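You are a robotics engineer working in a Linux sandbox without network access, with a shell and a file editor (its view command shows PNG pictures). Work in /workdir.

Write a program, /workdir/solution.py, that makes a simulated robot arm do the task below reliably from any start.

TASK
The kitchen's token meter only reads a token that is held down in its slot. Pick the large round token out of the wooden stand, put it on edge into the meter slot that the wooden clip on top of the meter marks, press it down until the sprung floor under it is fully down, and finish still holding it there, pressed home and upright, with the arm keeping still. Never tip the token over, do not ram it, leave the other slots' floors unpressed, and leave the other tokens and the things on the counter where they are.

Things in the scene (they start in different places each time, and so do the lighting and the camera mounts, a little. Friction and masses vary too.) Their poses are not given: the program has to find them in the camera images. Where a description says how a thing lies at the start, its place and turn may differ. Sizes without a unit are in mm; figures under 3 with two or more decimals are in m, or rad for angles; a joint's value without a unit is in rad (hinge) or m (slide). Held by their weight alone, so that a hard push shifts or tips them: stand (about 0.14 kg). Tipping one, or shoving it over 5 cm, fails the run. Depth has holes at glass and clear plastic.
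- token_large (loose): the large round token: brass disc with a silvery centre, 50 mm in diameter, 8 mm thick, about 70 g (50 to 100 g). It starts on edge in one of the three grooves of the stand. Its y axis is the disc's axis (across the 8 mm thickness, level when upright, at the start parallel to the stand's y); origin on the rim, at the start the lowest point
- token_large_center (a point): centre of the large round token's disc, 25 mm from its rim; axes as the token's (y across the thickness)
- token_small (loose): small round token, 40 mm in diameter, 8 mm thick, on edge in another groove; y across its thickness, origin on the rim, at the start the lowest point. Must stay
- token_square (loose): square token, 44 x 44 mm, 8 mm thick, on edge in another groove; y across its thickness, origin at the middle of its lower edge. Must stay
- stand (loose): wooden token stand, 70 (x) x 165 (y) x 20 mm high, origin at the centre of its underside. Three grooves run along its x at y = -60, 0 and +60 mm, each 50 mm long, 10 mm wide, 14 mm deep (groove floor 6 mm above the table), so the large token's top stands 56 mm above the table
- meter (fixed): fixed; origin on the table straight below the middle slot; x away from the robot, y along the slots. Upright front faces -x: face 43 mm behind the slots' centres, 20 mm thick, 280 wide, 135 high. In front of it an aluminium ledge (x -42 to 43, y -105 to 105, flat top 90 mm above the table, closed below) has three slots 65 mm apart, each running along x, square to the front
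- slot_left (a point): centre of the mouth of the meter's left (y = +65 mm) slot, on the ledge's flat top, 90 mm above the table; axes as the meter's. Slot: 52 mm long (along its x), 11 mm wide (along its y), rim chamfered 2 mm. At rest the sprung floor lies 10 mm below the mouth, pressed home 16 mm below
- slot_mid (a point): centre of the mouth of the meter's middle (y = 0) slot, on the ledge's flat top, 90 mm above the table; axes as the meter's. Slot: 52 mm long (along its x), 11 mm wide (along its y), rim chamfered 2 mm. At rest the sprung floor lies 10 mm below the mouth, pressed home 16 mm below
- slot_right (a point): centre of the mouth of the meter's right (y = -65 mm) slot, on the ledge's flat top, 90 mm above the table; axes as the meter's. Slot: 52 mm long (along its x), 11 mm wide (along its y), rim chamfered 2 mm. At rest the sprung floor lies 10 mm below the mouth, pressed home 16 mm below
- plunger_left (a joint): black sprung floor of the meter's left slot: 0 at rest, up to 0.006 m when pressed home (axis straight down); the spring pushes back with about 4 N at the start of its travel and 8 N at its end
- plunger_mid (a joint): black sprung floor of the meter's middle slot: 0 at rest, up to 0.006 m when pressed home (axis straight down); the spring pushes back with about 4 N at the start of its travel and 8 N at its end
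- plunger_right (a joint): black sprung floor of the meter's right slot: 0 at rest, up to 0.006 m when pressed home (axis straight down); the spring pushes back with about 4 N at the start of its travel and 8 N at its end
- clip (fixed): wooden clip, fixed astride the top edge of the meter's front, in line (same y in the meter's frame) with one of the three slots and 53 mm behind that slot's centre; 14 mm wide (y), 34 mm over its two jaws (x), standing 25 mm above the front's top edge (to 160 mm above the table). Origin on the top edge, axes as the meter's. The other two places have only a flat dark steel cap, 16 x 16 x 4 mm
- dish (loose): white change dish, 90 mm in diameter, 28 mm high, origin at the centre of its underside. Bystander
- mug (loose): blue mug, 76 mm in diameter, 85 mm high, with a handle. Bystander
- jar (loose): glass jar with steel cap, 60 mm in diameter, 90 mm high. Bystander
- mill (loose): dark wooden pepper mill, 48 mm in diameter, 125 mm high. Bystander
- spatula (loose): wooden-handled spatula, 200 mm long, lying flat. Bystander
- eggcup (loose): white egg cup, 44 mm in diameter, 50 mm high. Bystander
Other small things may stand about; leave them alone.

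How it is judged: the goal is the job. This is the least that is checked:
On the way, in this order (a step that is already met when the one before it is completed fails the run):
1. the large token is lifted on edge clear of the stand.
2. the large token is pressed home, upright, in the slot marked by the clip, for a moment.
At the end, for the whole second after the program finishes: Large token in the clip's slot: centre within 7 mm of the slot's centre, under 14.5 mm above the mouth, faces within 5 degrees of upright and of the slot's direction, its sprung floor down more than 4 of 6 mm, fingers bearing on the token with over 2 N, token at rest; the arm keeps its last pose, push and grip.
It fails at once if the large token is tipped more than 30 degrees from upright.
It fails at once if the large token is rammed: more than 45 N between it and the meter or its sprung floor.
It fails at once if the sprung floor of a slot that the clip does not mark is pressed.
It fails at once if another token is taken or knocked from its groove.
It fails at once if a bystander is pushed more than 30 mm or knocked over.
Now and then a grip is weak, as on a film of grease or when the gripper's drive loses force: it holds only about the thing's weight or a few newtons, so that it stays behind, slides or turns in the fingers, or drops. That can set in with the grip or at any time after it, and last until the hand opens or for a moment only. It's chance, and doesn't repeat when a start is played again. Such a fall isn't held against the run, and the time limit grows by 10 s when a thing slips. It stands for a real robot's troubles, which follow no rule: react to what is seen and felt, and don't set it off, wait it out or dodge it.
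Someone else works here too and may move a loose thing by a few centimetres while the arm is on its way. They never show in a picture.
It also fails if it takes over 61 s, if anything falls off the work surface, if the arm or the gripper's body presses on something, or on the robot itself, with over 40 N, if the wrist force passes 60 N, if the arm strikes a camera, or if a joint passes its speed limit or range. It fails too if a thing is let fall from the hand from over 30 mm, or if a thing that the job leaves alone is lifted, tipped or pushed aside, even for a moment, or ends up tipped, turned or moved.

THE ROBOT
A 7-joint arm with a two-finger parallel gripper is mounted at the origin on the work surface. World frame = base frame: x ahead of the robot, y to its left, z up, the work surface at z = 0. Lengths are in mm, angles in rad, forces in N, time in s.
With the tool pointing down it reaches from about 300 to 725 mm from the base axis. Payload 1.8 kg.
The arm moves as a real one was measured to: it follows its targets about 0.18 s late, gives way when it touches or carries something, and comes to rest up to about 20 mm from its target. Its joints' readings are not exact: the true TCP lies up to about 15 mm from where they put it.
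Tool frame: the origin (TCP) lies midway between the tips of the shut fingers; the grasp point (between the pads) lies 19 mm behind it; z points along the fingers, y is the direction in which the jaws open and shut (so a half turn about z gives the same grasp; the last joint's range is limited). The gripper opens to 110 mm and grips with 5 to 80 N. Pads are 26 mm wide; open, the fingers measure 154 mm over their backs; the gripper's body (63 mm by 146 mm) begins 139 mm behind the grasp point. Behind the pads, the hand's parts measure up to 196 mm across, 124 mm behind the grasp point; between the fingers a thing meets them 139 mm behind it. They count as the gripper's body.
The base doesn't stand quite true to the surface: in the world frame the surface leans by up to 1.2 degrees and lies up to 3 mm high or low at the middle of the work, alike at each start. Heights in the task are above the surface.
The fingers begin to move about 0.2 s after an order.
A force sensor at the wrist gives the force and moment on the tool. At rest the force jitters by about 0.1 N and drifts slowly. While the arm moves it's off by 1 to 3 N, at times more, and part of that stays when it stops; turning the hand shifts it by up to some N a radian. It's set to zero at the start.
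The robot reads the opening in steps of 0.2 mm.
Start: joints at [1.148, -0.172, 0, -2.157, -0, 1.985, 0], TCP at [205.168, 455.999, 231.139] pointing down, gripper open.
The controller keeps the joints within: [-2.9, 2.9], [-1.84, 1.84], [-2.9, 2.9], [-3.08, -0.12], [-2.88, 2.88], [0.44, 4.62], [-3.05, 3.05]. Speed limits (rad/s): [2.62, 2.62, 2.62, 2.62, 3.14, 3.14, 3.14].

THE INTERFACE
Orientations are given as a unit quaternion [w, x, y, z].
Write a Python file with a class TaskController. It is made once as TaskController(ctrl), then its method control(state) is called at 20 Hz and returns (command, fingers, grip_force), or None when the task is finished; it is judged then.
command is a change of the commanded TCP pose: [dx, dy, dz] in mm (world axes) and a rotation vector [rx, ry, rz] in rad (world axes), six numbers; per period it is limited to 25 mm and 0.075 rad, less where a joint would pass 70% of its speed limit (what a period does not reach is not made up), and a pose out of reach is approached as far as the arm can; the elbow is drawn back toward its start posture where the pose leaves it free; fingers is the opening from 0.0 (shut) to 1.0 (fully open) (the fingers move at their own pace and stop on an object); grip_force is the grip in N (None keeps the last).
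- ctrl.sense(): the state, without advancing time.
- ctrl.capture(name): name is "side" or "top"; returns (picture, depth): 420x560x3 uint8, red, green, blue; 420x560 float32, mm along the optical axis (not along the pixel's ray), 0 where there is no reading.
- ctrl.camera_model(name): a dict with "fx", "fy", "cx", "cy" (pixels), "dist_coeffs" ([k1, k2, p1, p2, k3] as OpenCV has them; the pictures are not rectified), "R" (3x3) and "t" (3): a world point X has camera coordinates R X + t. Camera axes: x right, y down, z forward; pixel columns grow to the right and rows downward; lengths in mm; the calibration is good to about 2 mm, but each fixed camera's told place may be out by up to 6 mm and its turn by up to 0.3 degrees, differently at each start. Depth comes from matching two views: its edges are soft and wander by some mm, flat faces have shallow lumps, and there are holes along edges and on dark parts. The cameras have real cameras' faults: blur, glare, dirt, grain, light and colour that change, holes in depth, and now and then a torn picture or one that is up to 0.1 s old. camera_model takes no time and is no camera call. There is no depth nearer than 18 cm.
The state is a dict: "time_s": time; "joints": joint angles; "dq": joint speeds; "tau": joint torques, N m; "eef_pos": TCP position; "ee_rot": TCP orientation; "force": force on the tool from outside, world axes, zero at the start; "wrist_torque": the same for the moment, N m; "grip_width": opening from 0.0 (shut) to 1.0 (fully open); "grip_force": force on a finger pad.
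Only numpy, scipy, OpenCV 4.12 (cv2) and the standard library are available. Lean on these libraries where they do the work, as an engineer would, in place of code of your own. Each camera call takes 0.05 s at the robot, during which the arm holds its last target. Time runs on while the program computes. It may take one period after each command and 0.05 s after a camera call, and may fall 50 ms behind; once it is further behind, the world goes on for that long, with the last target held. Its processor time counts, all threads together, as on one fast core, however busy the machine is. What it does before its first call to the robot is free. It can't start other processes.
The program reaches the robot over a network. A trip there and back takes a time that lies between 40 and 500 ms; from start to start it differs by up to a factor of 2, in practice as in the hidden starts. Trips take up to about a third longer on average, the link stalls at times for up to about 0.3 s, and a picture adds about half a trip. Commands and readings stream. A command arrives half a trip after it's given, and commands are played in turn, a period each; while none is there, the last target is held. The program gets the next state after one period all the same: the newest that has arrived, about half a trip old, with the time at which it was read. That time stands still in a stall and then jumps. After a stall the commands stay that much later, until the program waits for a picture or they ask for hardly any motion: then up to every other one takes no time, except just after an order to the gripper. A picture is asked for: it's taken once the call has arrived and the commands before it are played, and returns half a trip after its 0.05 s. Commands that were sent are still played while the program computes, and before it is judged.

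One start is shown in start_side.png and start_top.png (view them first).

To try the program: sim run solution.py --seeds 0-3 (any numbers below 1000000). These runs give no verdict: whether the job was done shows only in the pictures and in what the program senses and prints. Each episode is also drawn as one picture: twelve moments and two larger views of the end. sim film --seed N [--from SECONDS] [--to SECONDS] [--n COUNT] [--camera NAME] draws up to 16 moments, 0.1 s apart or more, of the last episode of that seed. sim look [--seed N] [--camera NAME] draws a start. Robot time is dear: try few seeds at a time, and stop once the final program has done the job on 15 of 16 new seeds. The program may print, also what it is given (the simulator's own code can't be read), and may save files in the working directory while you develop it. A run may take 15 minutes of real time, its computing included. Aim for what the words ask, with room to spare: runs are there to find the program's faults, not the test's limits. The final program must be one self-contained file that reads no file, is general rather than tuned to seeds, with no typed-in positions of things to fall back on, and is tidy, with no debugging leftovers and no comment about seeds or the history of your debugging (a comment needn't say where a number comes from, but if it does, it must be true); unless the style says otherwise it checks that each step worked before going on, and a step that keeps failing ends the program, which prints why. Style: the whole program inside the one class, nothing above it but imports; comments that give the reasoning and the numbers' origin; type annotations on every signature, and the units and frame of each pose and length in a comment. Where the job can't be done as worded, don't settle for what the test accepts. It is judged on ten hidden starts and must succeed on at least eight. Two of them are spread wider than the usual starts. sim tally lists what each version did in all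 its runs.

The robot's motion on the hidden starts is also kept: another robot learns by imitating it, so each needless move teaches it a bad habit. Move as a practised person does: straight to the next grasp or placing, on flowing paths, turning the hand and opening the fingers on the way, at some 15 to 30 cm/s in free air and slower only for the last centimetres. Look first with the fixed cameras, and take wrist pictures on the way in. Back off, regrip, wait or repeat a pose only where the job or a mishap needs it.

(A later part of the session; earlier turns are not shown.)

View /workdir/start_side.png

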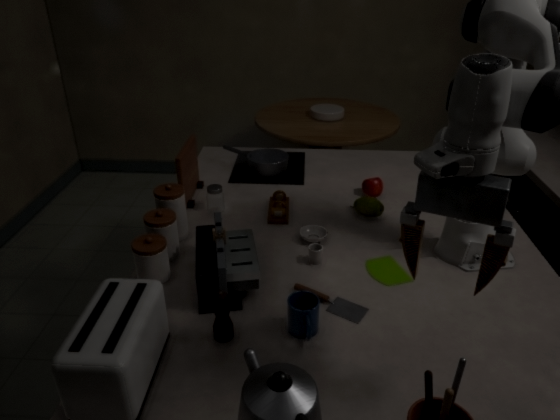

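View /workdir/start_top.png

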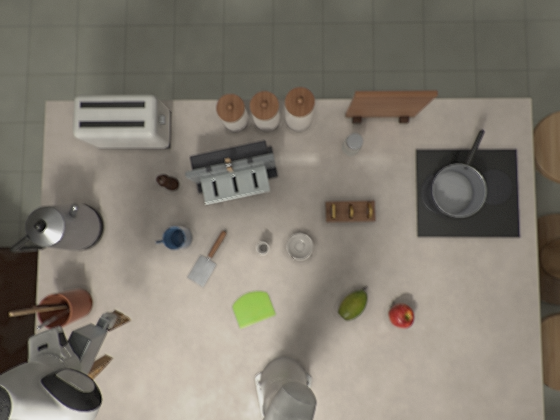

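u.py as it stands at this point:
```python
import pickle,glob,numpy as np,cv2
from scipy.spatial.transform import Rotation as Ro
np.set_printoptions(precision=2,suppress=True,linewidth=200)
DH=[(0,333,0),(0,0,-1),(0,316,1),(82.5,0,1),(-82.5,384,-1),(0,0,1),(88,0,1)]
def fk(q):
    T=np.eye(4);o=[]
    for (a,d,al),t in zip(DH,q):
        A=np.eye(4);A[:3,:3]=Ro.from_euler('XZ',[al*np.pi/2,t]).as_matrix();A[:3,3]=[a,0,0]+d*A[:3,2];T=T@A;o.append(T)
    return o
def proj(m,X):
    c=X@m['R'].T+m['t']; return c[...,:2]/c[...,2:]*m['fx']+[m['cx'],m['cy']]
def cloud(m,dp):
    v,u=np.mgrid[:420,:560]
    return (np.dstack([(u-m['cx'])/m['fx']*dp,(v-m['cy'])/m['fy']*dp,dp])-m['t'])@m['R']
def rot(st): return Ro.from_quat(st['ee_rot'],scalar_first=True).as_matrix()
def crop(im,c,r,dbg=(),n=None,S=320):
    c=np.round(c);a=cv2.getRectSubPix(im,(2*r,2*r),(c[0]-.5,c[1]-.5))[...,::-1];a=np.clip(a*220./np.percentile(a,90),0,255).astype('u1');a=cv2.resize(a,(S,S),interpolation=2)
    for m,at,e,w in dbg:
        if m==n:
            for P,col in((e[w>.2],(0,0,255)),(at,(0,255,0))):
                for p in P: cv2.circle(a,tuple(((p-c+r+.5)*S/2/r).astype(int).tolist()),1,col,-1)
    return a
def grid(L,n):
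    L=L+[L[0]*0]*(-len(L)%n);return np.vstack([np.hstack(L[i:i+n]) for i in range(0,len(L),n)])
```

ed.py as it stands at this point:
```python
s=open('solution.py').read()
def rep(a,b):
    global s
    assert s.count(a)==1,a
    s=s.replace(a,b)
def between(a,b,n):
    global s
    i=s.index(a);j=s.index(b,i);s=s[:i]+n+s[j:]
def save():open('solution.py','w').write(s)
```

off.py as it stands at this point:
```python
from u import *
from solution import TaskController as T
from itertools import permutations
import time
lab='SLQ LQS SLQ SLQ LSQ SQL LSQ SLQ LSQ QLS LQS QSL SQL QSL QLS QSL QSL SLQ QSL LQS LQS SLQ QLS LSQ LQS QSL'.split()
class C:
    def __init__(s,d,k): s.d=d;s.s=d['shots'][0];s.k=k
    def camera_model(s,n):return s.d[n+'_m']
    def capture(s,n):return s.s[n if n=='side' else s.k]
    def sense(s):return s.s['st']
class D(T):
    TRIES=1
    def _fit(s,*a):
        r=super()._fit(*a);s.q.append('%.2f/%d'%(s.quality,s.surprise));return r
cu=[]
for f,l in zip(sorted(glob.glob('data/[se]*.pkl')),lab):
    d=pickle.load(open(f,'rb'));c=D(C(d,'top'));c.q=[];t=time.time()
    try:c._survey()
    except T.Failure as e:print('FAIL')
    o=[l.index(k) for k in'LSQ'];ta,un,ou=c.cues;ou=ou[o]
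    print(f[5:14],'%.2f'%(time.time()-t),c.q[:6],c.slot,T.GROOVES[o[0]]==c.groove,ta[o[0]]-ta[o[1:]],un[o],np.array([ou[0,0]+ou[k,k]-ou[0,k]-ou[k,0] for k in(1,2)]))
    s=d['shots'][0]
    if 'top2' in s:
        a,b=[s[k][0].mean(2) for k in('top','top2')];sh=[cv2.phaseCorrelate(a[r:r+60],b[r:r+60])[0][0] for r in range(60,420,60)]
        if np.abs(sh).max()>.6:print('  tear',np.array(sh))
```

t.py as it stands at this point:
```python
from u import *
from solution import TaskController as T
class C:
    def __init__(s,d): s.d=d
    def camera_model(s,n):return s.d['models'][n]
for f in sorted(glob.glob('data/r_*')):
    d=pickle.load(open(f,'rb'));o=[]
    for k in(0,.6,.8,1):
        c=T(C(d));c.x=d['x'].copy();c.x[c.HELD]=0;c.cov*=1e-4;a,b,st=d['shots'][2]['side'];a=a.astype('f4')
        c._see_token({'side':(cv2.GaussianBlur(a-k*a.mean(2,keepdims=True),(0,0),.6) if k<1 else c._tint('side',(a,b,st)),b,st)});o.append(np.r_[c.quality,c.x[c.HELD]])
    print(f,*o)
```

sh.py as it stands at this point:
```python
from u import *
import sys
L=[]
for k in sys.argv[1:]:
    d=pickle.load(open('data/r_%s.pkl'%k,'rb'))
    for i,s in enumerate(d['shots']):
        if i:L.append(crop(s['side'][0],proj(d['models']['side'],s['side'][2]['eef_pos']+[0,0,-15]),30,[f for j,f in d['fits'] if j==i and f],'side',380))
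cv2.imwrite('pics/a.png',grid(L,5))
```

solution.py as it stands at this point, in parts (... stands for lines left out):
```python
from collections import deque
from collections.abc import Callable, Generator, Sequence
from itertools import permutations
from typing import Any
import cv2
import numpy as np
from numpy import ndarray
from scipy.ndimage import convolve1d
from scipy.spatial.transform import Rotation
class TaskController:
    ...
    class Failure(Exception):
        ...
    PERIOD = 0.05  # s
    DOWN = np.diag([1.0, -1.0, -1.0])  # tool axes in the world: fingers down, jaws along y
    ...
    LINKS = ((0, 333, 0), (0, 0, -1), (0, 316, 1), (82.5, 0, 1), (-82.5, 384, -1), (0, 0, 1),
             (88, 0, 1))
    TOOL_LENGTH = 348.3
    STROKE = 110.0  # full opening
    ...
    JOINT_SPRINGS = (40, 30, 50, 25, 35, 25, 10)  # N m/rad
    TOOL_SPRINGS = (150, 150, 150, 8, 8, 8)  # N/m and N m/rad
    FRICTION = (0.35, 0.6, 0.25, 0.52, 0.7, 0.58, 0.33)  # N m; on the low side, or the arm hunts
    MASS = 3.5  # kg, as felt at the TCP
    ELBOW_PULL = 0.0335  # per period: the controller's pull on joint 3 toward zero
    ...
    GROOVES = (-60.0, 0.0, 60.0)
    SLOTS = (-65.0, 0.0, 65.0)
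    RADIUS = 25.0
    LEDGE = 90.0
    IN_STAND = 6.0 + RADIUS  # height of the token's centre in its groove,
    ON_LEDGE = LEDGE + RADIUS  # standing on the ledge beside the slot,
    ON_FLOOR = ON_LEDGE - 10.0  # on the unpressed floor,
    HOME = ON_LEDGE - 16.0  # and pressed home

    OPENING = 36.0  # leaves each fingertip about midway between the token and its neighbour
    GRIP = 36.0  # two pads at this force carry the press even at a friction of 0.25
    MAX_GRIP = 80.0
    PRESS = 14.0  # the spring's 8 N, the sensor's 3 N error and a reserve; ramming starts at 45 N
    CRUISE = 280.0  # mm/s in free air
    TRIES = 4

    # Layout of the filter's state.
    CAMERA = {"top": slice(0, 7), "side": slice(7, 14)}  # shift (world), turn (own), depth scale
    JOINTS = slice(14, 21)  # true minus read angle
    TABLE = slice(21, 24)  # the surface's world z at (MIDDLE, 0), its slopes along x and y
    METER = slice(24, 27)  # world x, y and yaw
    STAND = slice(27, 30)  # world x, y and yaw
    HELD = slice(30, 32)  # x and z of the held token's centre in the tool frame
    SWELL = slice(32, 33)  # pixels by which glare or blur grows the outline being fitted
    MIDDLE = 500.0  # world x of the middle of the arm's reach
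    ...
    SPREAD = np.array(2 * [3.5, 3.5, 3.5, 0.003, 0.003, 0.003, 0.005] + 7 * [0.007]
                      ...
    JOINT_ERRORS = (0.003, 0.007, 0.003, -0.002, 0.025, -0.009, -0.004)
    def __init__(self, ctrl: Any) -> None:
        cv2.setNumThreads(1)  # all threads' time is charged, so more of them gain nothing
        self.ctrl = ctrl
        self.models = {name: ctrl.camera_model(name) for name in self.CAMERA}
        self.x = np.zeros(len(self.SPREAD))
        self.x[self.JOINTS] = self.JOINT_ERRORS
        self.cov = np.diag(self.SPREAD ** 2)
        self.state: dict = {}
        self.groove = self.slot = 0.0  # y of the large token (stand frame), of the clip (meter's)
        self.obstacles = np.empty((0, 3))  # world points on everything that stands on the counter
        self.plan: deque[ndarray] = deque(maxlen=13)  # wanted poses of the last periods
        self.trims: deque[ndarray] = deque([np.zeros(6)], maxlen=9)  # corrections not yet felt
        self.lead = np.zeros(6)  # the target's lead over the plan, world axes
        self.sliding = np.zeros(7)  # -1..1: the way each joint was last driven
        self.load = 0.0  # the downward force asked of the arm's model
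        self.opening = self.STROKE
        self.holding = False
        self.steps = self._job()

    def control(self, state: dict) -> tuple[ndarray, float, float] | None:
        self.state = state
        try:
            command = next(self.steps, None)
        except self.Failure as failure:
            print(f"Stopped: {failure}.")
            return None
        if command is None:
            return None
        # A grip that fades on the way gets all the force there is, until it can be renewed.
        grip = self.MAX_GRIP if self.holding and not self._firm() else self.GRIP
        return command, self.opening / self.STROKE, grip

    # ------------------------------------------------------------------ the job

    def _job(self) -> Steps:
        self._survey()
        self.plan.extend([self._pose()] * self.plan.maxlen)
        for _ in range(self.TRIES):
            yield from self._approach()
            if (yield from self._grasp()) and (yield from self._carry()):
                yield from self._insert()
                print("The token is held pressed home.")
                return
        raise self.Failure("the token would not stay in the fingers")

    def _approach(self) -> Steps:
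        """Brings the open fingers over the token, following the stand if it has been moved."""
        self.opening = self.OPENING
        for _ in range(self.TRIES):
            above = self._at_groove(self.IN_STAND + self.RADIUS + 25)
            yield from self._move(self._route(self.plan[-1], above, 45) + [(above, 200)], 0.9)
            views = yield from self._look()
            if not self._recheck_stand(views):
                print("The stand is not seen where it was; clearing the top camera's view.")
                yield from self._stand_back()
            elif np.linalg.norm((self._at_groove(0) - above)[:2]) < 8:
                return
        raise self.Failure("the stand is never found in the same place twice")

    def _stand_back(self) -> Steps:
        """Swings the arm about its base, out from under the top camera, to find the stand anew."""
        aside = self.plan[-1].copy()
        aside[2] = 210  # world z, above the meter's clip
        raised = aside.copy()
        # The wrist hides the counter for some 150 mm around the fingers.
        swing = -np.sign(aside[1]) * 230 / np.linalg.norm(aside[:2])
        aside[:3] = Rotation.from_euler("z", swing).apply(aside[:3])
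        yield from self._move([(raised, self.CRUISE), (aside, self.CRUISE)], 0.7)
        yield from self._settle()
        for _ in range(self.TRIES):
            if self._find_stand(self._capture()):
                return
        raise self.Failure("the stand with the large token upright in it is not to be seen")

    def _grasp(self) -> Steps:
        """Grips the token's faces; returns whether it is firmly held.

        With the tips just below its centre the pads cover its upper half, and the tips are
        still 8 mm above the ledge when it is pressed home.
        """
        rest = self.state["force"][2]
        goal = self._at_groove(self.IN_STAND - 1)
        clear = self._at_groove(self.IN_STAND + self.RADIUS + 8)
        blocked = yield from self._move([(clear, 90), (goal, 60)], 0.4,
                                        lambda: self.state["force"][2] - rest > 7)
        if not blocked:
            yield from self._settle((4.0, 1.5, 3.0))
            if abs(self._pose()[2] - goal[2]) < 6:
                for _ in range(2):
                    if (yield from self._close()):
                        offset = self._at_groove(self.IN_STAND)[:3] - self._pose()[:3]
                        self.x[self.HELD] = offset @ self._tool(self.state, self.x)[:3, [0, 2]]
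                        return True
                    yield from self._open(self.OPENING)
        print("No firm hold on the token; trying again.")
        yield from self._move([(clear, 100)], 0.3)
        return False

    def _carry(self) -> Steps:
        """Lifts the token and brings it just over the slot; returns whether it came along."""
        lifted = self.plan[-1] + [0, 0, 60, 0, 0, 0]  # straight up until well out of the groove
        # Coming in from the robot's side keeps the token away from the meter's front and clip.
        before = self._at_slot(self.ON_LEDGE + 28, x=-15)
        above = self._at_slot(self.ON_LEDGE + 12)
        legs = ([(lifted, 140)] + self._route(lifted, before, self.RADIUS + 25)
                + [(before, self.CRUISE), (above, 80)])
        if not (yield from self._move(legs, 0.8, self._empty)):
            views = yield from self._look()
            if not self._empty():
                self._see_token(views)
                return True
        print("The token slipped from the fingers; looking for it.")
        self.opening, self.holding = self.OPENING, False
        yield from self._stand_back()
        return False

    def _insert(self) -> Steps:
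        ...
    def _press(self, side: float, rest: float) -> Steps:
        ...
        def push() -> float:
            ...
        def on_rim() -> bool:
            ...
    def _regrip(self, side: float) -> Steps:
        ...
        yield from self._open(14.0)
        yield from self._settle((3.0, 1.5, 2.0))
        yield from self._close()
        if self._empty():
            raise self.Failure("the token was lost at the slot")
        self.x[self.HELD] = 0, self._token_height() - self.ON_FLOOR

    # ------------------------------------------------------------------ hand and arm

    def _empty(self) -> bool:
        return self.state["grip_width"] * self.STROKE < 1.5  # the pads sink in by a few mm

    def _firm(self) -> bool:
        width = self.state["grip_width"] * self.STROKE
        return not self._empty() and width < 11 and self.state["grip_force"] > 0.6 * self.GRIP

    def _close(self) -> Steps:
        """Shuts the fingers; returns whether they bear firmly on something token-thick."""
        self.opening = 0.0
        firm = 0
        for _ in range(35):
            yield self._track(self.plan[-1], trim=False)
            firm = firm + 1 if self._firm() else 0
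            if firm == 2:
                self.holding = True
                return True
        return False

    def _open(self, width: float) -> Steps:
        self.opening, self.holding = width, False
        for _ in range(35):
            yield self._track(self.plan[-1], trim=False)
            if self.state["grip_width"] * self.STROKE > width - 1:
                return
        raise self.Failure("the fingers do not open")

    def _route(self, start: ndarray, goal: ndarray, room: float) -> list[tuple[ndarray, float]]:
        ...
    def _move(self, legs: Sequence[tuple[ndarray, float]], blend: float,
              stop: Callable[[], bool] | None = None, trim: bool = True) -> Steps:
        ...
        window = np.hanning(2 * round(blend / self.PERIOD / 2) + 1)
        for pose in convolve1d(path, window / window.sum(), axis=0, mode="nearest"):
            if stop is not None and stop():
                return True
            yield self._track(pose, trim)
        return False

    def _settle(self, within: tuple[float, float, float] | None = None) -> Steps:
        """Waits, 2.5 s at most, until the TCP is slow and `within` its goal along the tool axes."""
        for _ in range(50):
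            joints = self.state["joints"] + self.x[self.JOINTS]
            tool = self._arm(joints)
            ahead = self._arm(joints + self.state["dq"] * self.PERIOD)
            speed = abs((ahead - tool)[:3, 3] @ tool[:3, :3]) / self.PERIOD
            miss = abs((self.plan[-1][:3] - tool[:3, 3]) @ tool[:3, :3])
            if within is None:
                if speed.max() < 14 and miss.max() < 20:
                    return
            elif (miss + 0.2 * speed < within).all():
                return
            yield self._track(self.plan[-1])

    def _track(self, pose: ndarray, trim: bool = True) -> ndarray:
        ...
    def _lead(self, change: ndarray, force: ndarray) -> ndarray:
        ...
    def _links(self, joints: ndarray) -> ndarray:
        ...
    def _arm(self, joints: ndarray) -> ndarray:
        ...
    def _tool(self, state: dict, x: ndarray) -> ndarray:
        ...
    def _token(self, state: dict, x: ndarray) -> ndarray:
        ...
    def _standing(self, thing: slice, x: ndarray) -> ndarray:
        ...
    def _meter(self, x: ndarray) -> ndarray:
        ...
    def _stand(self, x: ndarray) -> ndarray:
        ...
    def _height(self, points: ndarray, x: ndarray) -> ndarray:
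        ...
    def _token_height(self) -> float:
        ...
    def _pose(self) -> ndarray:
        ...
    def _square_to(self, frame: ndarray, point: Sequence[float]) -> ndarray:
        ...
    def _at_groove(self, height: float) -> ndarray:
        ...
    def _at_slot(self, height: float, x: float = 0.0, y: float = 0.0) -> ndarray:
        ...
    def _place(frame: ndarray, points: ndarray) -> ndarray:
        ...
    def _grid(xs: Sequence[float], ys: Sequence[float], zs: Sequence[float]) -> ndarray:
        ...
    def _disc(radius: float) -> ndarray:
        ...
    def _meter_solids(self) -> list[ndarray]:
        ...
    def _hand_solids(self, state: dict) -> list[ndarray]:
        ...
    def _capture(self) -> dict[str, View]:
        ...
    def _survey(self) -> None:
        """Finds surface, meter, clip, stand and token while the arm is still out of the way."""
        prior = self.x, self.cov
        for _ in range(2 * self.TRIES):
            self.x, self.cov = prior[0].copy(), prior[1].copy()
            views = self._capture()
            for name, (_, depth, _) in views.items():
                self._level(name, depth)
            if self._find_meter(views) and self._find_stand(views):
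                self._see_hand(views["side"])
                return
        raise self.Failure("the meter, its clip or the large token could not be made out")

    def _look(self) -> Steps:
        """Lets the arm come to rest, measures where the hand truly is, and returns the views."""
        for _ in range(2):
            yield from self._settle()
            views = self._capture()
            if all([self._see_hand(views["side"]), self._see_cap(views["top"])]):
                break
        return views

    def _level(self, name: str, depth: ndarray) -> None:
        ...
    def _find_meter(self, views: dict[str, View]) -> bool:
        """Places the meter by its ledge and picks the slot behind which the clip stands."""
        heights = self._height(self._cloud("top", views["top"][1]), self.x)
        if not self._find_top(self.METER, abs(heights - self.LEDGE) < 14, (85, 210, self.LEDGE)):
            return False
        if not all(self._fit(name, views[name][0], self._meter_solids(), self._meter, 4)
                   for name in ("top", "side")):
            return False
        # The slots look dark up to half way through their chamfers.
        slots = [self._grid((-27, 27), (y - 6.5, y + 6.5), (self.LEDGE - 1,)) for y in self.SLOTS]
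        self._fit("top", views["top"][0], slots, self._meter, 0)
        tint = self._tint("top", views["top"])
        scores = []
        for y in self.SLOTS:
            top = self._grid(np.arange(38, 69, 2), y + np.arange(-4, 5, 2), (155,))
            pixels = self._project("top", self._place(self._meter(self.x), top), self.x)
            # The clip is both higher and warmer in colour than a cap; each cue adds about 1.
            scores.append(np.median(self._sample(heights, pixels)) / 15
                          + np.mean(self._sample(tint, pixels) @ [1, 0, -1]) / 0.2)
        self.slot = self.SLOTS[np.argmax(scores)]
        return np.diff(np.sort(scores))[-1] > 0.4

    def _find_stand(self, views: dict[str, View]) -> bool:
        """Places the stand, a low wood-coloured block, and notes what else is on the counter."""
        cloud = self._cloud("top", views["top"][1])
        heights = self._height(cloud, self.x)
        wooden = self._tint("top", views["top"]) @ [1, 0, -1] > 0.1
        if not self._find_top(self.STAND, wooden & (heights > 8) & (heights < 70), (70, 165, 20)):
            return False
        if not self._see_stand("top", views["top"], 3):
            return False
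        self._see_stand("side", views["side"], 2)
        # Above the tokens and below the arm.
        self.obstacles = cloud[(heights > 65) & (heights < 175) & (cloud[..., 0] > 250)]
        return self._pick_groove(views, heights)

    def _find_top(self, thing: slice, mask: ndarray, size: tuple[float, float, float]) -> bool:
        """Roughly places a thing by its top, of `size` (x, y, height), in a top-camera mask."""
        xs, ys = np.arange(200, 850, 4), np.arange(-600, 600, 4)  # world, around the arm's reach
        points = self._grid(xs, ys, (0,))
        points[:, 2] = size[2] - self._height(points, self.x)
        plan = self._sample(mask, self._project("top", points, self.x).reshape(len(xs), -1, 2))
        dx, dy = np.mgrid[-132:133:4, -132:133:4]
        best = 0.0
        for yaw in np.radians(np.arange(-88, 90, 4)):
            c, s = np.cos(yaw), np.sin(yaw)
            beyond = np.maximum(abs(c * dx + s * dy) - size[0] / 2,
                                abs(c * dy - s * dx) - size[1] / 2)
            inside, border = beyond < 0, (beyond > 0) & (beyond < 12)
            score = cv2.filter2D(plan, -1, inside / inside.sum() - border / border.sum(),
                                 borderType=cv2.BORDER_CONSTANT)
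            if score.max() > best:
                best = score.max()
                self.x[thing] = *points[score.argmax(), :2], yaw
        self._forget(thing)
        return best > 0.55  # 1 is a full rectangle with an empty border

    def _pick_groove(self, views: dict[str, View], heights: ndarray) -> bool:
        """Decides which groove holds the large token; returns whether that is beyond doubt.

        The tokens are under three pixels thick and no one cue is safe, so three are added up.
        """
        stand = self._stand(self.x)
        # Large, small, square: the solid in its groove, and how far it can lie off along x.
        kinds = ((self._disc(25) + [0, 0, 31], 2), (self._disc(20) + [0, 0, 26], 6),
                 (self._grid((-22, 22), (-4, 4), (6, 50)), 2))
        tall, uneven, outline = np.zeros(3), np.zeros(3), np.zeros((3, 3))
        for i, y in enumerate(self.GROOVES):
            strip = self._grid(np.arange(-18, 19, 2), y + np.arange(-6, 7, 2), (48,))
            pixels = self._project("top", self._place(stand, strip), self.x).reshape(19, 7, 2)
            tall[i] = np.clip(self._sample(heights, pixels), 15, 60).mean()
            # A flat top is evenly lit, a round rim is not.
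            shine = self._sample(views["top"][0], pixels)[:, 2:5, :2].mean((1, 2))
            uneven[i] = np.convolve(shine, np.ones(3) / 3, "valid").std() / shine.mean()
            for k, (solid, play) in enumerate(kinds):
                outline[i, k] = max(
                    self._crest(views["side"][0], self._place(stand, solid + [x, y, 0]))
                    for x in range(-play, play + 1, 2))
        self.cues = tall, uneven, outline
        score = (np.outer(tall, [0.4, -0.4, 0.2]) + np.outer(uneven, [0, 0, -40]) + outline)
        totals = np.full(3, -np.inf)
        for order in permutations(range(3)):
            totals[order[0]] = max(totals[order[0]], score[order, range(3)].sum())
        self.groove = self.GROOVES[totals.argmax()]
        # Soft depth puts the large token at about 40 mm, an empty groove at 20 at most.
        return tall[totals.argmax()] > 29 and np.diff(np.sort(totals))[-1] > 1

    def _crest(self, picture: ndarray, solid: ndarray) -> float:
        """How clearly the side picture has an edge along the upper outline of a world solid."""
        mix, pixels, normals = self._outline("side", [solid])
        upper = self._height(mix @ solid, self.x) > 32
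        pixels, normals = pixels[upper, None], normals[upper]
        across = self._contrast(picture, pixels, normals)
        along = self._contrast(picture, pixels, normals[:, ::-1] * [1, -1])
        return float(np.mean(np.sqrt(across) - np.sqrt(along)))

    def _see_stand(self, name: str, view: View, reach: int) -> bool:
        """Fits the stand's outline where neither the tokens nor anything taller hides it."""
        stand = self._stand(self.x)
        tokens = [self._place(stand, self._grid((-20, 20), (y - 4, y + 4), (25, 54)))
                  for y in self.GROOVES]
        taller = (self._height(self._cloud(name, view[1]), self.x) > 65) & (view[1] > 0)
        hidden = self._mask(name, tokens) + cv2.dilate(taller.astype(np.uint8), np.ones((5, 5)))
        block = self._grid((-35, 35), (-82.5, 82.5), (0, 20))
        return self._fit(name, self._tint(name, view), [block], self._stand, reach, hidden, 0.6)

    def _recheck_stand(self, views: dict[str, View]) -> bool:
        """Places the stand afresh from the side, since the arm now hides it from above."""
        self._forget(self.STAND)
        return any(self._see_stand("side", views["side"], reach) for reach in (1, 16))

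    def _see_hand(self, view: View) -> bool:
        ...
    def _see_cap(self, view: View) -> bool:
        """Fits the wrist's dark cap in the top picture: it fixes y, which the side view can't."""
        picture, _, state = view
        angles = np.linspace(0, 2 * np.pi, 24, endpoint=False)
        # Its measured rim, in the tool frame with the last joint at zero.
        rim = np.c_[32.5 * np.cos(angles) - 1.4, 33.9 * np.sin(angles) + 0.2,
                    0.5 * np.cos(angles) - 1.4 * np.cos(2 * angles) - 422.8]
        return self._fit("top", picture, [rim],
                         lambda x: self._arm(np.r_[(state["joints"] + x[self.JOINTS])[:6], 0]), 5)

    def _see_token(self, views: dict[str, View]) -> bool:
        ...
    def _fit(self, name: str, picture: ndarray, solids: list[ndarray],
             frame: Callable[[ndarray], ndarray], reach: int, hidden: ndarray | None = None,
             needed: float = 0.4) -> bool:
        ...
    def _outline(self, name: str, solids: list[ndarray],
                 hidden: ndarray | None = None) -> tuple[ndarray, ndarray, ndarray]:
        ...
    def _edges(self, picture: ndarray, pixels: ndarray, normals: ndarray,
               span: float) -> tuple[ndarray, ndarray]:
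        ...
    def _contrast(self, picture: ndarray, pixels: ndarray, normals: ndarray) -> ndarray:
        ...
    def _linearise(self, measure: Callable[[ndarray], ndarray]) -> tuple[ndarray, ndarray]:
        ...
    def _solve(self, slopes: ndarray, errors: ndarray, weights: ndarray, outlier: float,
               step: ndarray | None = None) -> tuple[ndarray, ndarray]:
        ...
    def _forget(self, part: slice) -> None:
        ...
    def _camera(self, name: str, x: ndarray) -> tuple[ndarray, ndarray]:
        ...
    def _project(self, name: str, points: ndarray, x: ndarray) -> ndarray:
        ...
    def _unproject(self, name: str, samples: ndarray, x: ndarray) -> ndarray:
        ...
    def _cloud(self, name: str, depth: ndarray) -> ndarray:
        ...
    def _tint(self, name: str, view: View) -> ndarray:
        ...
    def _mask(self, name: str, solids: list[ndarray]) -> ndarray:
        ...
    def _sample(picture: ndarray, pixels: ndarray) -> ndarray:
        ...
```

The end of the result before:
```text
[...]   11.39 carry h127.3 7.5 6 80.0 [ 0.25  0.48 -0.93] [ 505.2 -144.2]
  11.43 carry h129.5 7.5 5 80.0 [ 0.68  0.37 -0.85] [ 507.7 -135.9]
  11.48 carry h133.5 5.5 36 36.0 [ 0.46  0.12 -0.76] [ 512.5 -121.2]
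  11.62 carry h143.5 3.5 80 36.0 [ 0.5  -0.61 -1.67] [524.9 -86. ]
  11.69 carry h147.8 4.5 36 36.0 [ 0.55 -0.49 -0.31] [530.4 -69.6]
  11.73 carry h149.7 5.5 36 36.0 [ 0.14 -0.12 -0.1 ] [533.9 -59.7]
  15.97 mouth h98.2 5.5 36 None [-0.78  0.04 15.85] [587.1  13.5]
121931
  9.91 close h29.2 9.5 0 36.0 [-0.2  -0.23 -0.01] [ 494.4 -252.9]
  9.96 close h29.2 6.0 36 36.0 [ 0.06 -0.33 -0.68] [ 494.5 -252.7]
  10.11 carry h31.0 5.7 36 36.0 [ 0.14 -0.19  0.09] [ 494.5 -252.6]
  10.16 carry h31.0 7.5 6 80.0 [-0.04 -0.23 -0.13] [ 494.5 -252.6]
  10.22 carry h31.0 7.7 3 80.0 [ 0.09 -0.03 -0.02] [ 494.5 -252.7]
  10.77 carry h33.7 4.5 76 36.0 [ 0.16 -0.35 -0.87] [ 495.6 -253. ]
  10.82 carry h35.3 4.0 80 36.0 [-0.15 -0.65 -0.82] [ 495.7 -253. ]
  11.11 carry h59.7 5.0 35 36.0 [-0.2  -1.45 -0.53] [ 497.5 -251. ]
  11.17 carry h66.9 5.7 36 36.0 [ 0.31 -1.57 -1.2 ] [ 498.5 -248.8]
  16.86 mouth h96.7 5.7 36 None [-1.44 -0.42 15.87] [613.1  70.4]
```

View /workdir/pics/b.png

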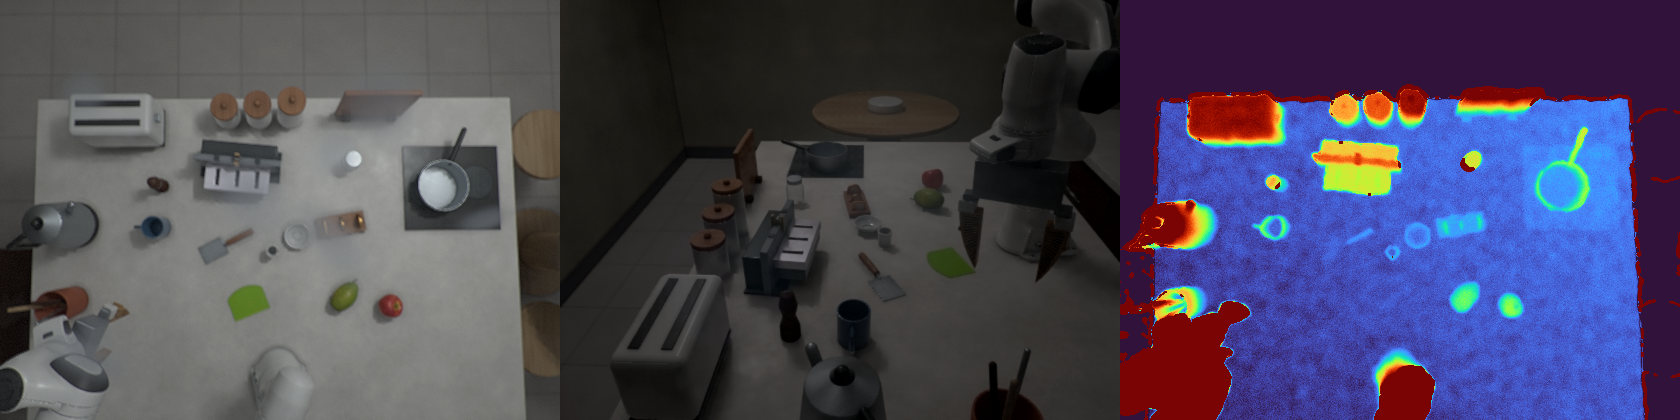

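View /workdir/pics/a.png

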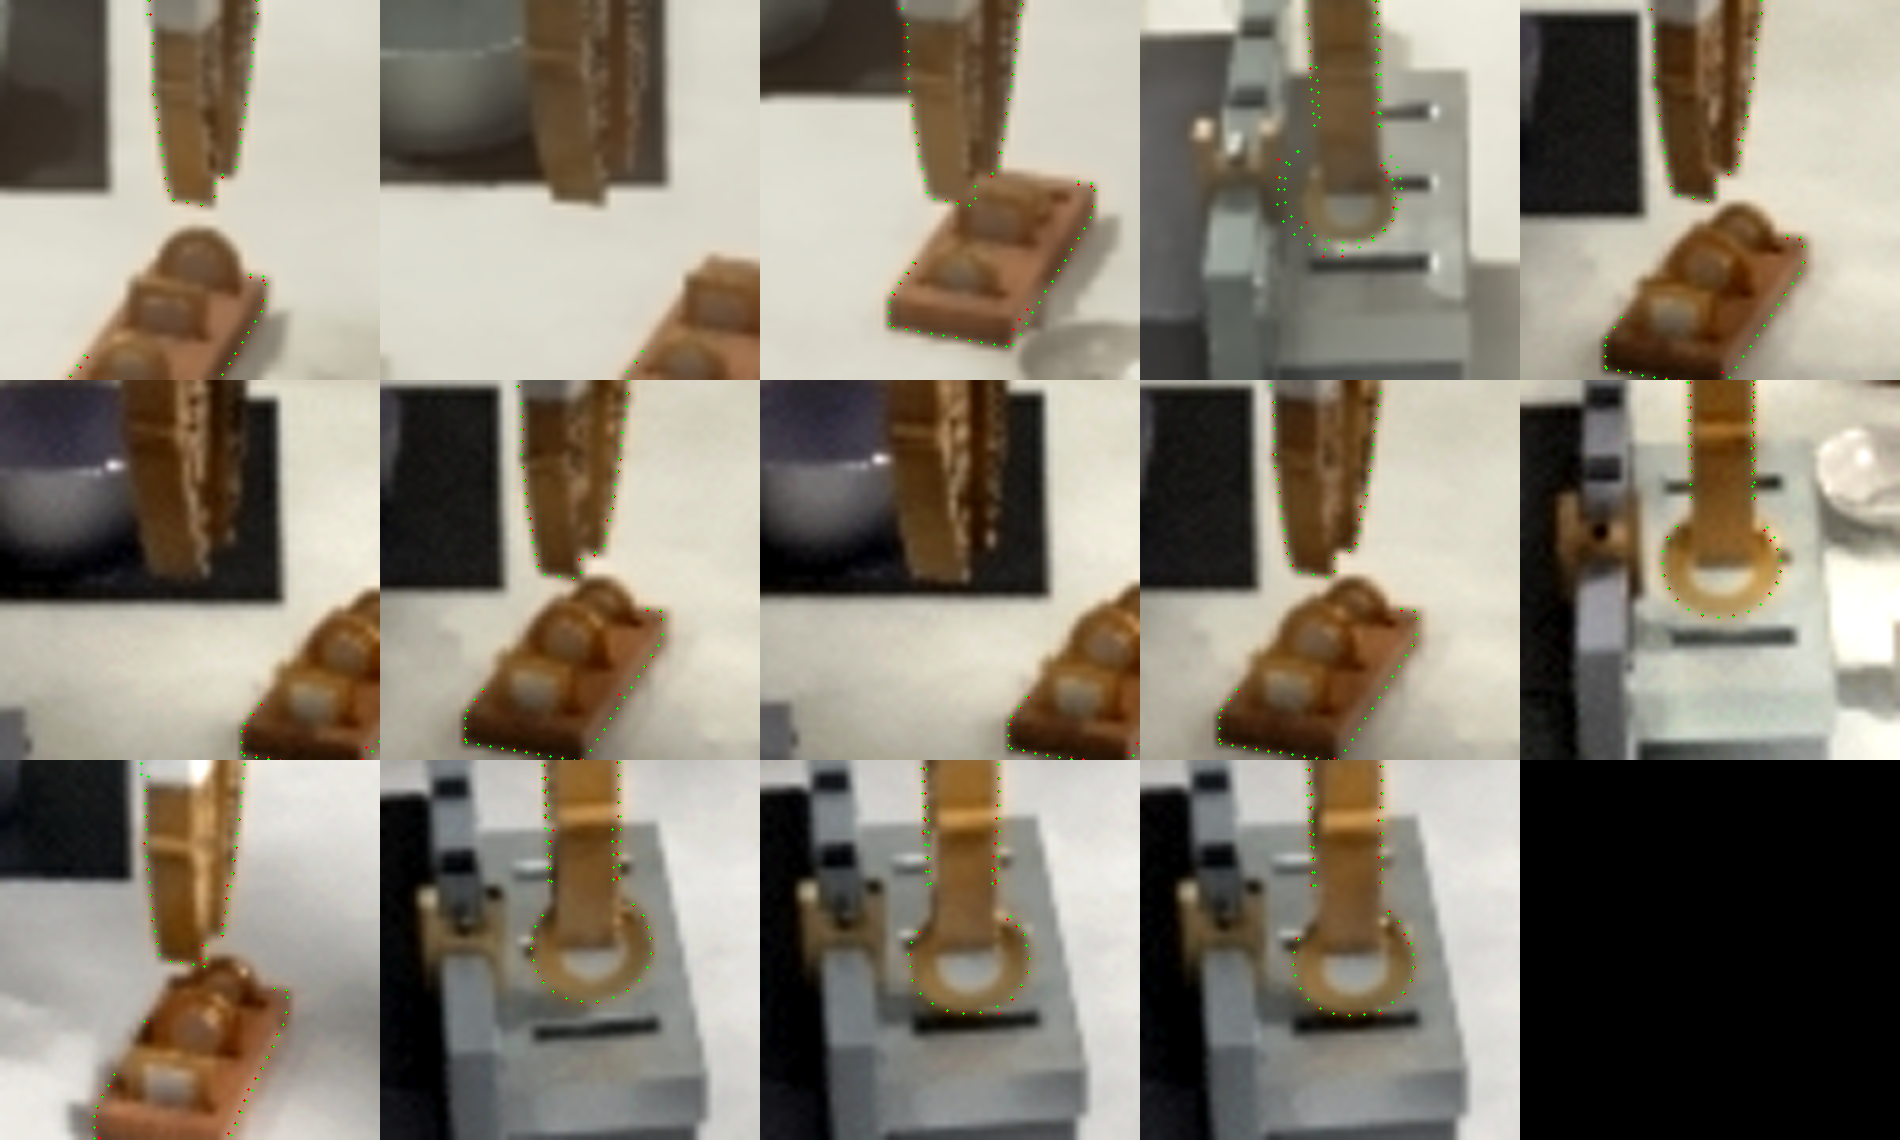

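```bash
cd /workdir; python3 - <<'E'
from u import *
for f in sorted(glob.glob('data/r_*')):
    L=pickle.load(open(f,'rb'))['log'];w=[l for l in L if l['phase'] in('carry','press','mouth') and l['st']['grip_force']<20 and 2<l['st']['grip_width']*110<9]
    if L:print(f,L[0]['cmd'][2],len(w),w and (w[0]['phase'],round(w[0]['h']),round(w[-1]['h'])))
d=pickle.load(open('data/r_122674.pkl','rb'))
cv2.imwrite('pics/b.png',grid([crop(d['shots'][k][n][0],proj(d['models'][n],np.array([430,-260,20.])),60,S=480) for k in(0,2) for n in('top','side')],4))
E
sim film --seed 38 --from 9.1 --to 10.7 --n 12 --camera side
```

View /workdir/pics/b.png

```text
data/r_119899.pkl 50.0 0 []
data/r_119936.pkl 50.0 0 []
data/r_120187.pkl 50.0 0 []
data/r_120406.pkl 36.0 2 ('press', 126, 126)
data/r_120624.pkl 36.0 0 []
data/r_120827.pkl 50.0 0 []
data/r_121508.pkl 36.0 4 ('carry', 31, 34)
data/r_121531.pkl 36.0 0 []
data/r_121731.pkl 50.0 0 []
data/r_121876.pkl 50.0 0 []
data/r_121931.pkl 36.0 12 ('carry', 31, 32)
data/r_121953.pkl 50.0 2 ('carry', 124, 128)
data/r_122005.pkl 50.0 0 []
data/r_122008.pkl 50.0 0 []
data/r_122016.pkl 36.0 2 ('carry', 127, 130)
data/r_122275.pkl 36.0 0 []
data/r_122441.pkl 50.0 0 []
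data/r_122578.pkl 50.0 0 []
data/r_122607.pkl 50.0 0 []
data/r_122674.pkl 36.0 19 ('carry', 31, 58)
data/r_123149.pkl 50.0 0 []
data/r_123565.pkl 36.0 37 ('carry', 31, 126)
data/r_124207.pkl 50.0 0 []
picture: /workdir/pics/part_1_38.png
```

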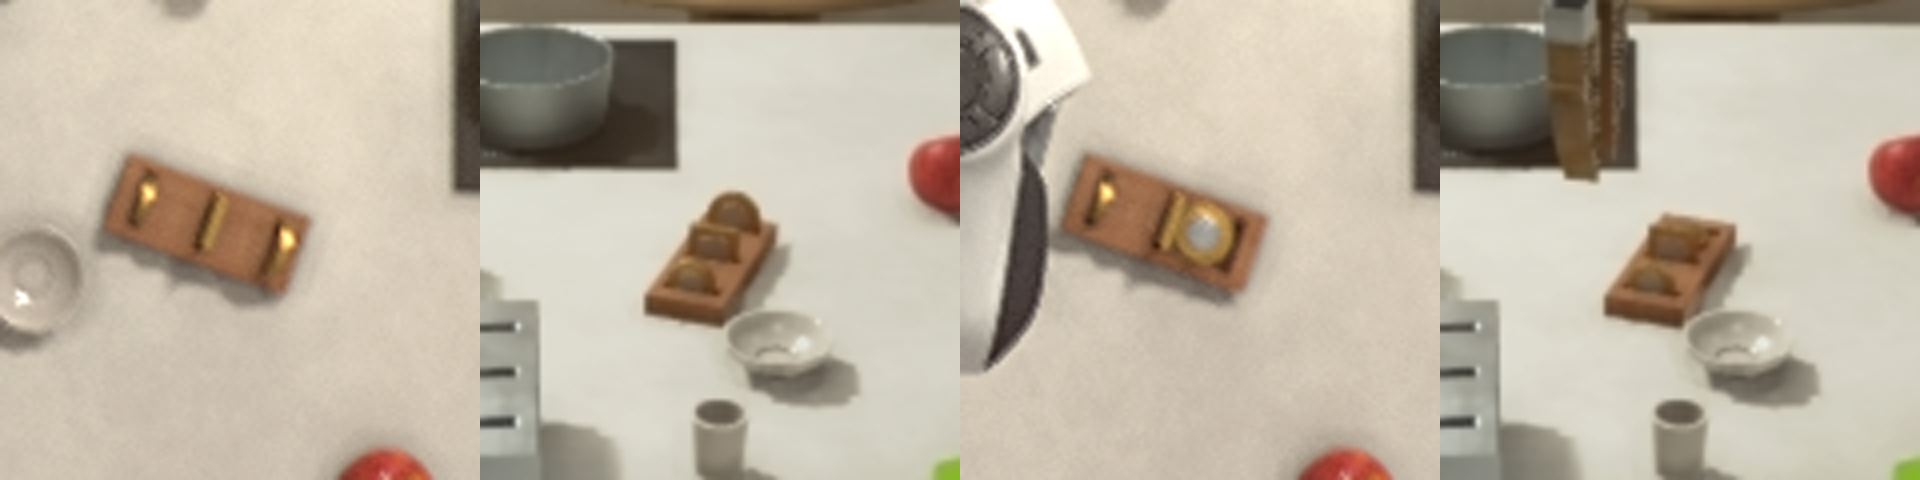

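```bash
cd /workdir; python3 - <<'E'
from ed import *
between("        if command is None:\n","\n    # ------","        return None if command is None else (command, self.opening / self.STROKE, self.GRIP)\n")
rep("\n    MAX_GRIP = 80.0","");rep("        self.holding = False\n","");rep("                self.holding = True\n","")
rep("self.opening, self.holding = width, False","self.opening = width")
rep("33.9 * np.sin(angles) + 0.2","33.9 * np.sin(angles) - 0.3")
between("    def _job(","    def _approach(",'''    def _job(self) -> Steps:
        self._survey()
        self.plan.extend([self._pose()] * self.plan.maxlen)
        for attempt in range(self.TRIES):
            if attempt:
                print("The token is not in the fingers; looking for it.")
                yield from self._stand_back()
            yield from self._approach()
            if (yield from self._lower()) and (yield from self._fetch()):
                yield from self._insert()
                print("The token is held pressed home.")
                return
        raise self.Failure("the token could not be taken from the stand")

''')
rep('''        aside = self.plan[-1].copy()
''','''        self.opening = self.OPENING
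        aside = self.plan[-1].copy()
''')
rep('''            if self._find_stand(self._capture()):
                return
        raise self.Failure("the stand with the large token upright in it is not to be seen")''','''            views = self._capture()
            if self._find_stand(views) and self._pick_groove(views) == self.groove:
                return
        raise self.Failure("the large token is no longer seen upright in its groove")''')
between("    def _grasp(","    # ------------------------------------------------------------------ hand and arm",'''    def _lower(self) -> Steps:
        """Lowers the fingers on either side of the token; returns whether nothing stopped them."""
        rest = self.state["force"][2]
        clear = self._at_groove(self.IN_STAND + self.RADIUS + 8)
        goal = self._at_groove(self.GRASP)
        if (yield from self._move([(clear, 90), (goal, 60)], 0.4,
                                  lambda: self.state["force"][2] - rest > self.TOUCH)):
            return False
        yield from self._settle((4.0, 1.8, 3.5))
        return abs(self._pose()[2] - goal[2]) < 6

    def _fetch(self) -> Steps:
        """Grips the token and brings it just over the slot; returns whether it came along."""
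        grasp = self.plan[-1]
        for _ in range(2 * self.TRIES):
            if not self._firm():
                yield from self._close(self._at_groove(self.IN_STAND)[:3])
            if self._empty():
                return False
            if self._firm() and (yield from self._carry(grasp)):
                return True
            if self._empty():
                return False
            print("The grip is weak; setting the token back to grip it afresh.")
            yield from self._move([(grasp, 200)], 0.1, trim=False)
            yield from self._settle((4.0, 2.5, 5.0))
            yield from self._open(self.AJAR)
        raise self.Failure("the grip stays weak")

    def _carry(self, grasp: ndarray) -> Steps:
        """Goes from the pose `grasp` to just over the slot; returns False if it broke off.

        A weak grip lets the token slide out within a second. While the hand is still over the
        groove, that is the nearest safe place for it; after that the slot is.
        """
        def failing() -> bool:
            over_groove = np.linalg.norm((self.plan[-1] - grasp)[:2]) < 3
            return self._empty() or (over_groove and not self._firm())

        lifted = grasp + [0, 0, 60, 0, 0, 0]  # straight up until well out of the groove
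        # Coming in from the robot's side keeps the token away from the meter's front and clip.
        before = self._at_slot(self.ON_LEDGE + 28, x=-15)
        legs = ([(lifted, 140)] + self._route(lifted, before, self.RADIUS + 25)
                + [(before, self.CRUISE), (self._at_slot(self.ON_LEDGE + 14), 80)])
        return not (yield from self._move(legs, 0.8, failing))

    def _insert(self) -> Steps:
        """Lowers the token into the slot and presses it home, mending misses and slips."""
        # The slot is 3 mm wider than the token, so tries 3 mm apart leave no gap.
        sides = [0.0, 3.0, -3.0, 6.0, -6.0]  # along the meter's y
        self._see_token((yield from self._look()))
        rest = self.state["force"][2]
        for _ in range(2 * self.TRIES):
            outcome = (yield from self._enter(sides[0], rest)) or (yield from self._press(rest))
            if outcome == "home":
                return
            self.load = 0.0
            if outcome == "slid":
                print("The grip gave way; renewing it in the slot.")
                yield from self._regrip(sides[0])
                continue
            print("The token was stopped short of home; trying again.")
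            stuck = self.state
            yield from self._move([(self._at_slot(self.ON_LEDGE + 14, y=sides[0]), 60)], 0.3,
                                  trim=False)
            self._see_token((yield from self._look()))
            # The aim was wrong only if the token met the rim where it was aimed, and not because
            # the arm had strayed or the token hung lower in the fingers than was known.
            _, y, height, _ = np.linalg.solve(self._meter(self.x), self._token(stuck, self.x)[:, 3])
            if height > self.ON_FLOOR + 4 and abs(y - self.slot - sides[0]) < 1.5:
                sides.append(sides.pop(0))
        raise self.Failure("the token could not be pressed home")

    def _enter(self, side: float, rest: float) -> Steps:
        """Lowers the token, `side` off the slot's middle; `rest` is the unloaded force (world z).

        Returns None if nothing interfered, else "blocked" or "slid".
        """
        if self._token_height() > self.ON_LEDGE and self._firm():
            yield from self._move([(self._at_slot(self.ON_LEDGE + 9, y=side), 30)], 0.1)
            yield from self._settle((4.0, 1.5, 15.0))
        if (yield from self._move([(self._at_slot(self.HOME, y=side), 30)], 0.2,
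                                  lambda: self._empty() or self._on_rim(rest))):
            return "slid" if self._empty() else "blocked"
        return None

    def _press(self, rest: float) -> Steps:
        """Presses until the force, less the unloaded `rest`, is steadily well above the spring's.

        Returns "home", "blocked" (hand too high) or "slid" (hand too low, or grip weak).
        """
        steady = 0
        touched = None  # the token's height when the force set in
        for tick in range(100):
            push, height = self.state["force"][2] - rest, self._token_height()
            if touched is None and push > 3:
                touched = height
            tips = self._height(self._pose()[:3], self.x) - self.LEDGE
            if height < self.HOME - 6 or tips < 2.5:  # the fingertips might bear the force
                return "slid"
            if self._on_rim(rest):
                break
            steady = steady + 1 if push > self.PRESS - 2 else 0
            if steady >= 8:
                if not self._firm():
                    return "slid"
                # If the token has slid down, only the floor's 6 mm of travel shows it is home.
                return "home" if height < self.HOME + 2 or touched - height > 5 else "blocked"
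            # Pressing, the arm proves nearly twice as stiff as its model. That load is built up
            # in 0.5 s and raised only if, another 0.5 s on, the sensor still shows too little.
            if tick < 10:
                self.load += 0.6 * self.PRESS / 10
            elif tick >= 20 and not steady:
                self.load = min(self.load + 0.05 * (self.PRESS - push), self.PRESS)
            yield self._track(self.plan[-1], trim=False)
        return "blocked"

    def _on_rim(self, rest: float) -> bool:
        """Whether there is force beyond the unloaded `rest` while the floor is still far."""
        return (self.state["force"][2] - rest > self.TOUCH
                and self._token_height() > self.ON_FLOOR + 4)

    def _regrip(self, side: float) -> Steps:
        """Grips the token afresh where it stands in the slot, `side` off its middle."""
        if self._empty():
            yield from self._open(self.OPENING)
        self.x[self.HELD] = 0
        seat = self._at_slot(self.ON_FLOOR, y=side)
        yield from self._move([(seat, 30)], 0.2, trim=False)
        for _ in range(8):  # the load comes off first, or the spring would flick the token up
            yield self._track(seat, trim=False)
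        yield from self._open(max(self.opening, self.AJAR))
        yield from self._settle((3.0, 1.5, 2.0))
        yield from self._close(seat[:3])
        if self._empty():
            raise self.Failure("the token was lost at the slot")

''')
between("    def _close(","    def _open(",'''    def _close(self, centre: ndarray) -> Steps:
        """Shuts the fingers on the token, whose centre is at this world point."""
        self.opening = 0.0
        firm = 0
        for _ in range(25):
            yield self._track(self.plan[-1], trim=False)
            firm = firm + 1 if self._firm() else 0
            if firm == 2:
                break
        tool = self._tool(self.state, self.x)
        self.x[self.HELD] = (centre - tool[:3, 3]) @ tool[:3, [0, 2]]

''')
between("    def _settle(","        for _ in range(50):",'''    def _settle(self, within: tuple[float, float, float] = (15.0, 15.0, 9.0)) -> Steps:
        """Waits, 2.5 s at most, until the TCP is slow and `within` its goal along the tool axes."""
''')
between("            if within is None:","            yield self._track(self.plan[-1])",'''            # The arm swings at some 5 rad/s, so a speed carries it on for about 0.2 s.
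            if speed.max() < 14 and (miss + 0.2 * speed < within).all():
                return
''')
rep('''    OPENING = 36.0  # leaves each fingertip about midway between the token and its neighbour
''','''    # Height of the fingertips: the pads cover the token's upper half, and the tips are still
    # 8 mm above the ledge when it is pressed home.
    GRASP = IN_STAND - 1.0
    OPENING = 36.0  # leaves each fingertip about midway between the token and its neighbour
    AJAR = 20.0  # lets go of the token, but leaves it no room to fall over
''')
rep("    CRUISE =","    TOUCH = 6.0  # twice the error of the force sensor in motion\n    CRUISE =")
rep('''            if self._find_meter(views) and self._find_stand(views):
                self._see_hand(views["side"])
                return
''','''            if self._find_meter(views) and self._find_stand(views):
                self.groove = self._pick_groove(views)
                if self.groove is not None:
                    self._see_hand(views["side"])
                    return
''')
rep("        self.groove = self.slot = 0.0  # y of the large token (stand frame), of the clip (meter's)\n","        self.groove: float | None = None  # y of the large token in the stand's frame\n        self.slot = 0.0  # y of the marked slot in the meter's frame\n")
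between("        wooden = self._tint(","        self._see_stand(\"side\"",'''        # Glare can wash the colour out, so it only adds to the evidence of the height.
        wooden = self._tint("top", views["top"]) @ [1, 0, -1] > 0.1
        likely = ((heights > 10) & (heights < 50)) * (0.7 + 0.3 * wooden)
        if not (self._find_top(self.STAND, likely, (70, 165, 20))
                and self._see_stand("top", views["top"], 2, 0.4)):
            return False
''')
rep('self._see_stand("side", views["side"], 2)','self._see_stand("side", views["side"], 2, 0.6)')
rep('views["side"], reach) for','views["side"], reach, 0.6) for');rep("view: View, reach: int)","view: View, reach: int, needed: float)");rep("self._stand, reach, hidden, 0.6)","self._stand, reach, hidden, needed)")
rep("        return self._pick_groove(views, heights)\n","        return True\n");rep("best > 0.55","best > 0.42")
rep('''views: dict[str, View], heights: ndarray) -> bool:
        """Decides which groove holds the large token; returns whether that is beyond doubt.''','''views: dict[str, View]) -> float | None:
        """The y (stand frame) of the groove that holds the large token, or None if in doubt.''')
rep("        # Large, small, square:",'        heights = self._height(self._cloud("top", views["top"][1]), self.x)\n        # Large, small, square:')
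between("        self.groove = self.GROOVES[totals","\n    def _crest",'''        # Soft depth puts the large token at about 40 mm, an empty groove at 20 at most.
        sure = tall[totals.argmax()] > 29 and np.diff(np.sort(totals))[-1] > 1
        return self.GROOVES[totals.argmax()] if sure else None
''')
save()
w=open('wrap.txt').read()
a=w.index("    def _grasp");w=w[:a]+'''    def _lower(s):s.say('grasp');return (yield from super()._lower())
    def _carry(s,g):s.say('carry');return (yield from super()._carry(g))
    def _enter(s,*a):s.say('press');r=yield from super()._enter(*a);s.say(r or 'mouth');return r
    def _press(s,*a):
        r=yield from super()._press(*a)
        if r!='home':s.say(r)
        return r
'''
w=w.replace("else s.groove,","else s.groove or 0,").replace("s.say('end id %d'%k)","s.say('end id %d weak %d'%(k,sum(l['phase']!='grasp' and 2<l['st']['grip_force']<15 and l['st']['grip_width']>.03 for l in s.log)))")
open('wrap.txt','w').write(w)
E
OMP_NUM_THREADS=1 python3 off.py | grep -c True;  OMP_NUM_THREADS=1 python3 off.py | grep -e FAIL -e False
cat > t.py <<'E'
from u import *
from solution import TaskController as T
class C:
    def __init__(s,d): s.d=d
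    def camera_model(s,n):return s.d['models'][n]
class D(T):
    def _fit(s,*a):
        r=super()._fit(*a);s.q.append('%.2f/%d'%(s.quality,s.surprise));s.F.append(s.dbg);return r
d=pickle.load(open('data/r_123658.pkl','rb'))
for s in d['shots']:
    c=D(C(d));c.q=[];c.F=[];c._capture=lambda:{n:(a.astype('f4'),b,st) for n,(a,b,st) in s.items()}
    try:c._survey();print(c.q,c.groove,c.x[c.STAND],*c.cues[:2],c.cues[2].ravel())
    except T.Failure:print('fail',c.q[:6])
cv2.imwrite('pics/a.png',grid([crop(s[n][0],proj(d['models'][n],np.r_[c.x[c.STAND][:2],20]),32,c.F,n,500) for n in s],2))
E
python3 t.py
```

View /workdir/pics/a.png

```text
26
['0.82/0', '0.76/3', '0.97/1', '0.84/0', '0.65/1', '0.85/0'] -60.0 [ 494.11 -225.76    0.16] [38.55 27.17 41.18] [0.26 0.14 0.02] [4.35 1.87 2.01 0.52 1.08 0.56 1.24 1.22 1.59]
['0.82/0', '0.76/2', '0.93/1', '0.84/0', '0.62/1', '0.86/0'] -60.0 [ 494.29 -225.55    0.16] [39.67 26.39 40.16] [0.25 0.14 0.02] [4.27 1.74 2.01 0.41 1.06 0.47 1.09 1.06 1.64]
['0.83/0', '0.72/2', '0.95/1', '0.87/0', '0.68/1', '0.86/0'] -60.0 [ 494.44 -225.29    0.16] [38.5  27.76 40.24] [0.26 0.14 0.02] [4.33 1.67 1.98 0.59 0.83 0.52 1.27 1.19 1.58]
['0.82/0', '0.73/2', '0.97/1', '0.76/0', '0.68/1', '0.86/0'] -60.0 [ 494.33 -225.48    0.16] [39.38 29.38 39.52] [0.25 0.14 0.02] [4.46 1.65 2.01 0.45 0.95 0.38 1.1  1.06 1.67]
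['0.85/0', '0.77/2', '0.95/1', '0.79/0', '0.64/1', '0.85/0'] -60.0 [ 494.11 -224.94    0.16] [38.73 26.44 40.07] [0.25 0.14 0.02] [4.43 1.69 2.03 0.55 0.73 0.56 1.34 1.31 1.58]
['0.87/0', '0.75/3', '0.95/1', '0.79/0', '0.68/1', '0.87/0'] -60.0 [ 494.19 -225.18    0.16] [37.68 28.16 40.67] [0.25 0.14 0.02] [4.5  1.76 2.   0.61 0.99 0.53 1.22 1.17 1.63]
['0.84/0', '0.72/3', '0.95/1', '0.82/0', '0.68/1', '0.86/0'] -60.0 [ 494.12 -225.78    0.16] [38.52 26.93 40.65] [0.26 0.14 0.02] [4.33 1.63 2.01 0.57 1.04 0.39 1.15 1.17 1.6 ]
['0.86/0', '0.74/4', '0.95/1', '0.84/0', '0.65/1', '0.87/0'] -60.0 [ 494.25 -226.2     0.16] [39.86 27.49 41.89] [0.26 0.15 0.02] [4.52 1.7  2.01 0.46 1.1  0.35 1.15 1.11 1.62]
```

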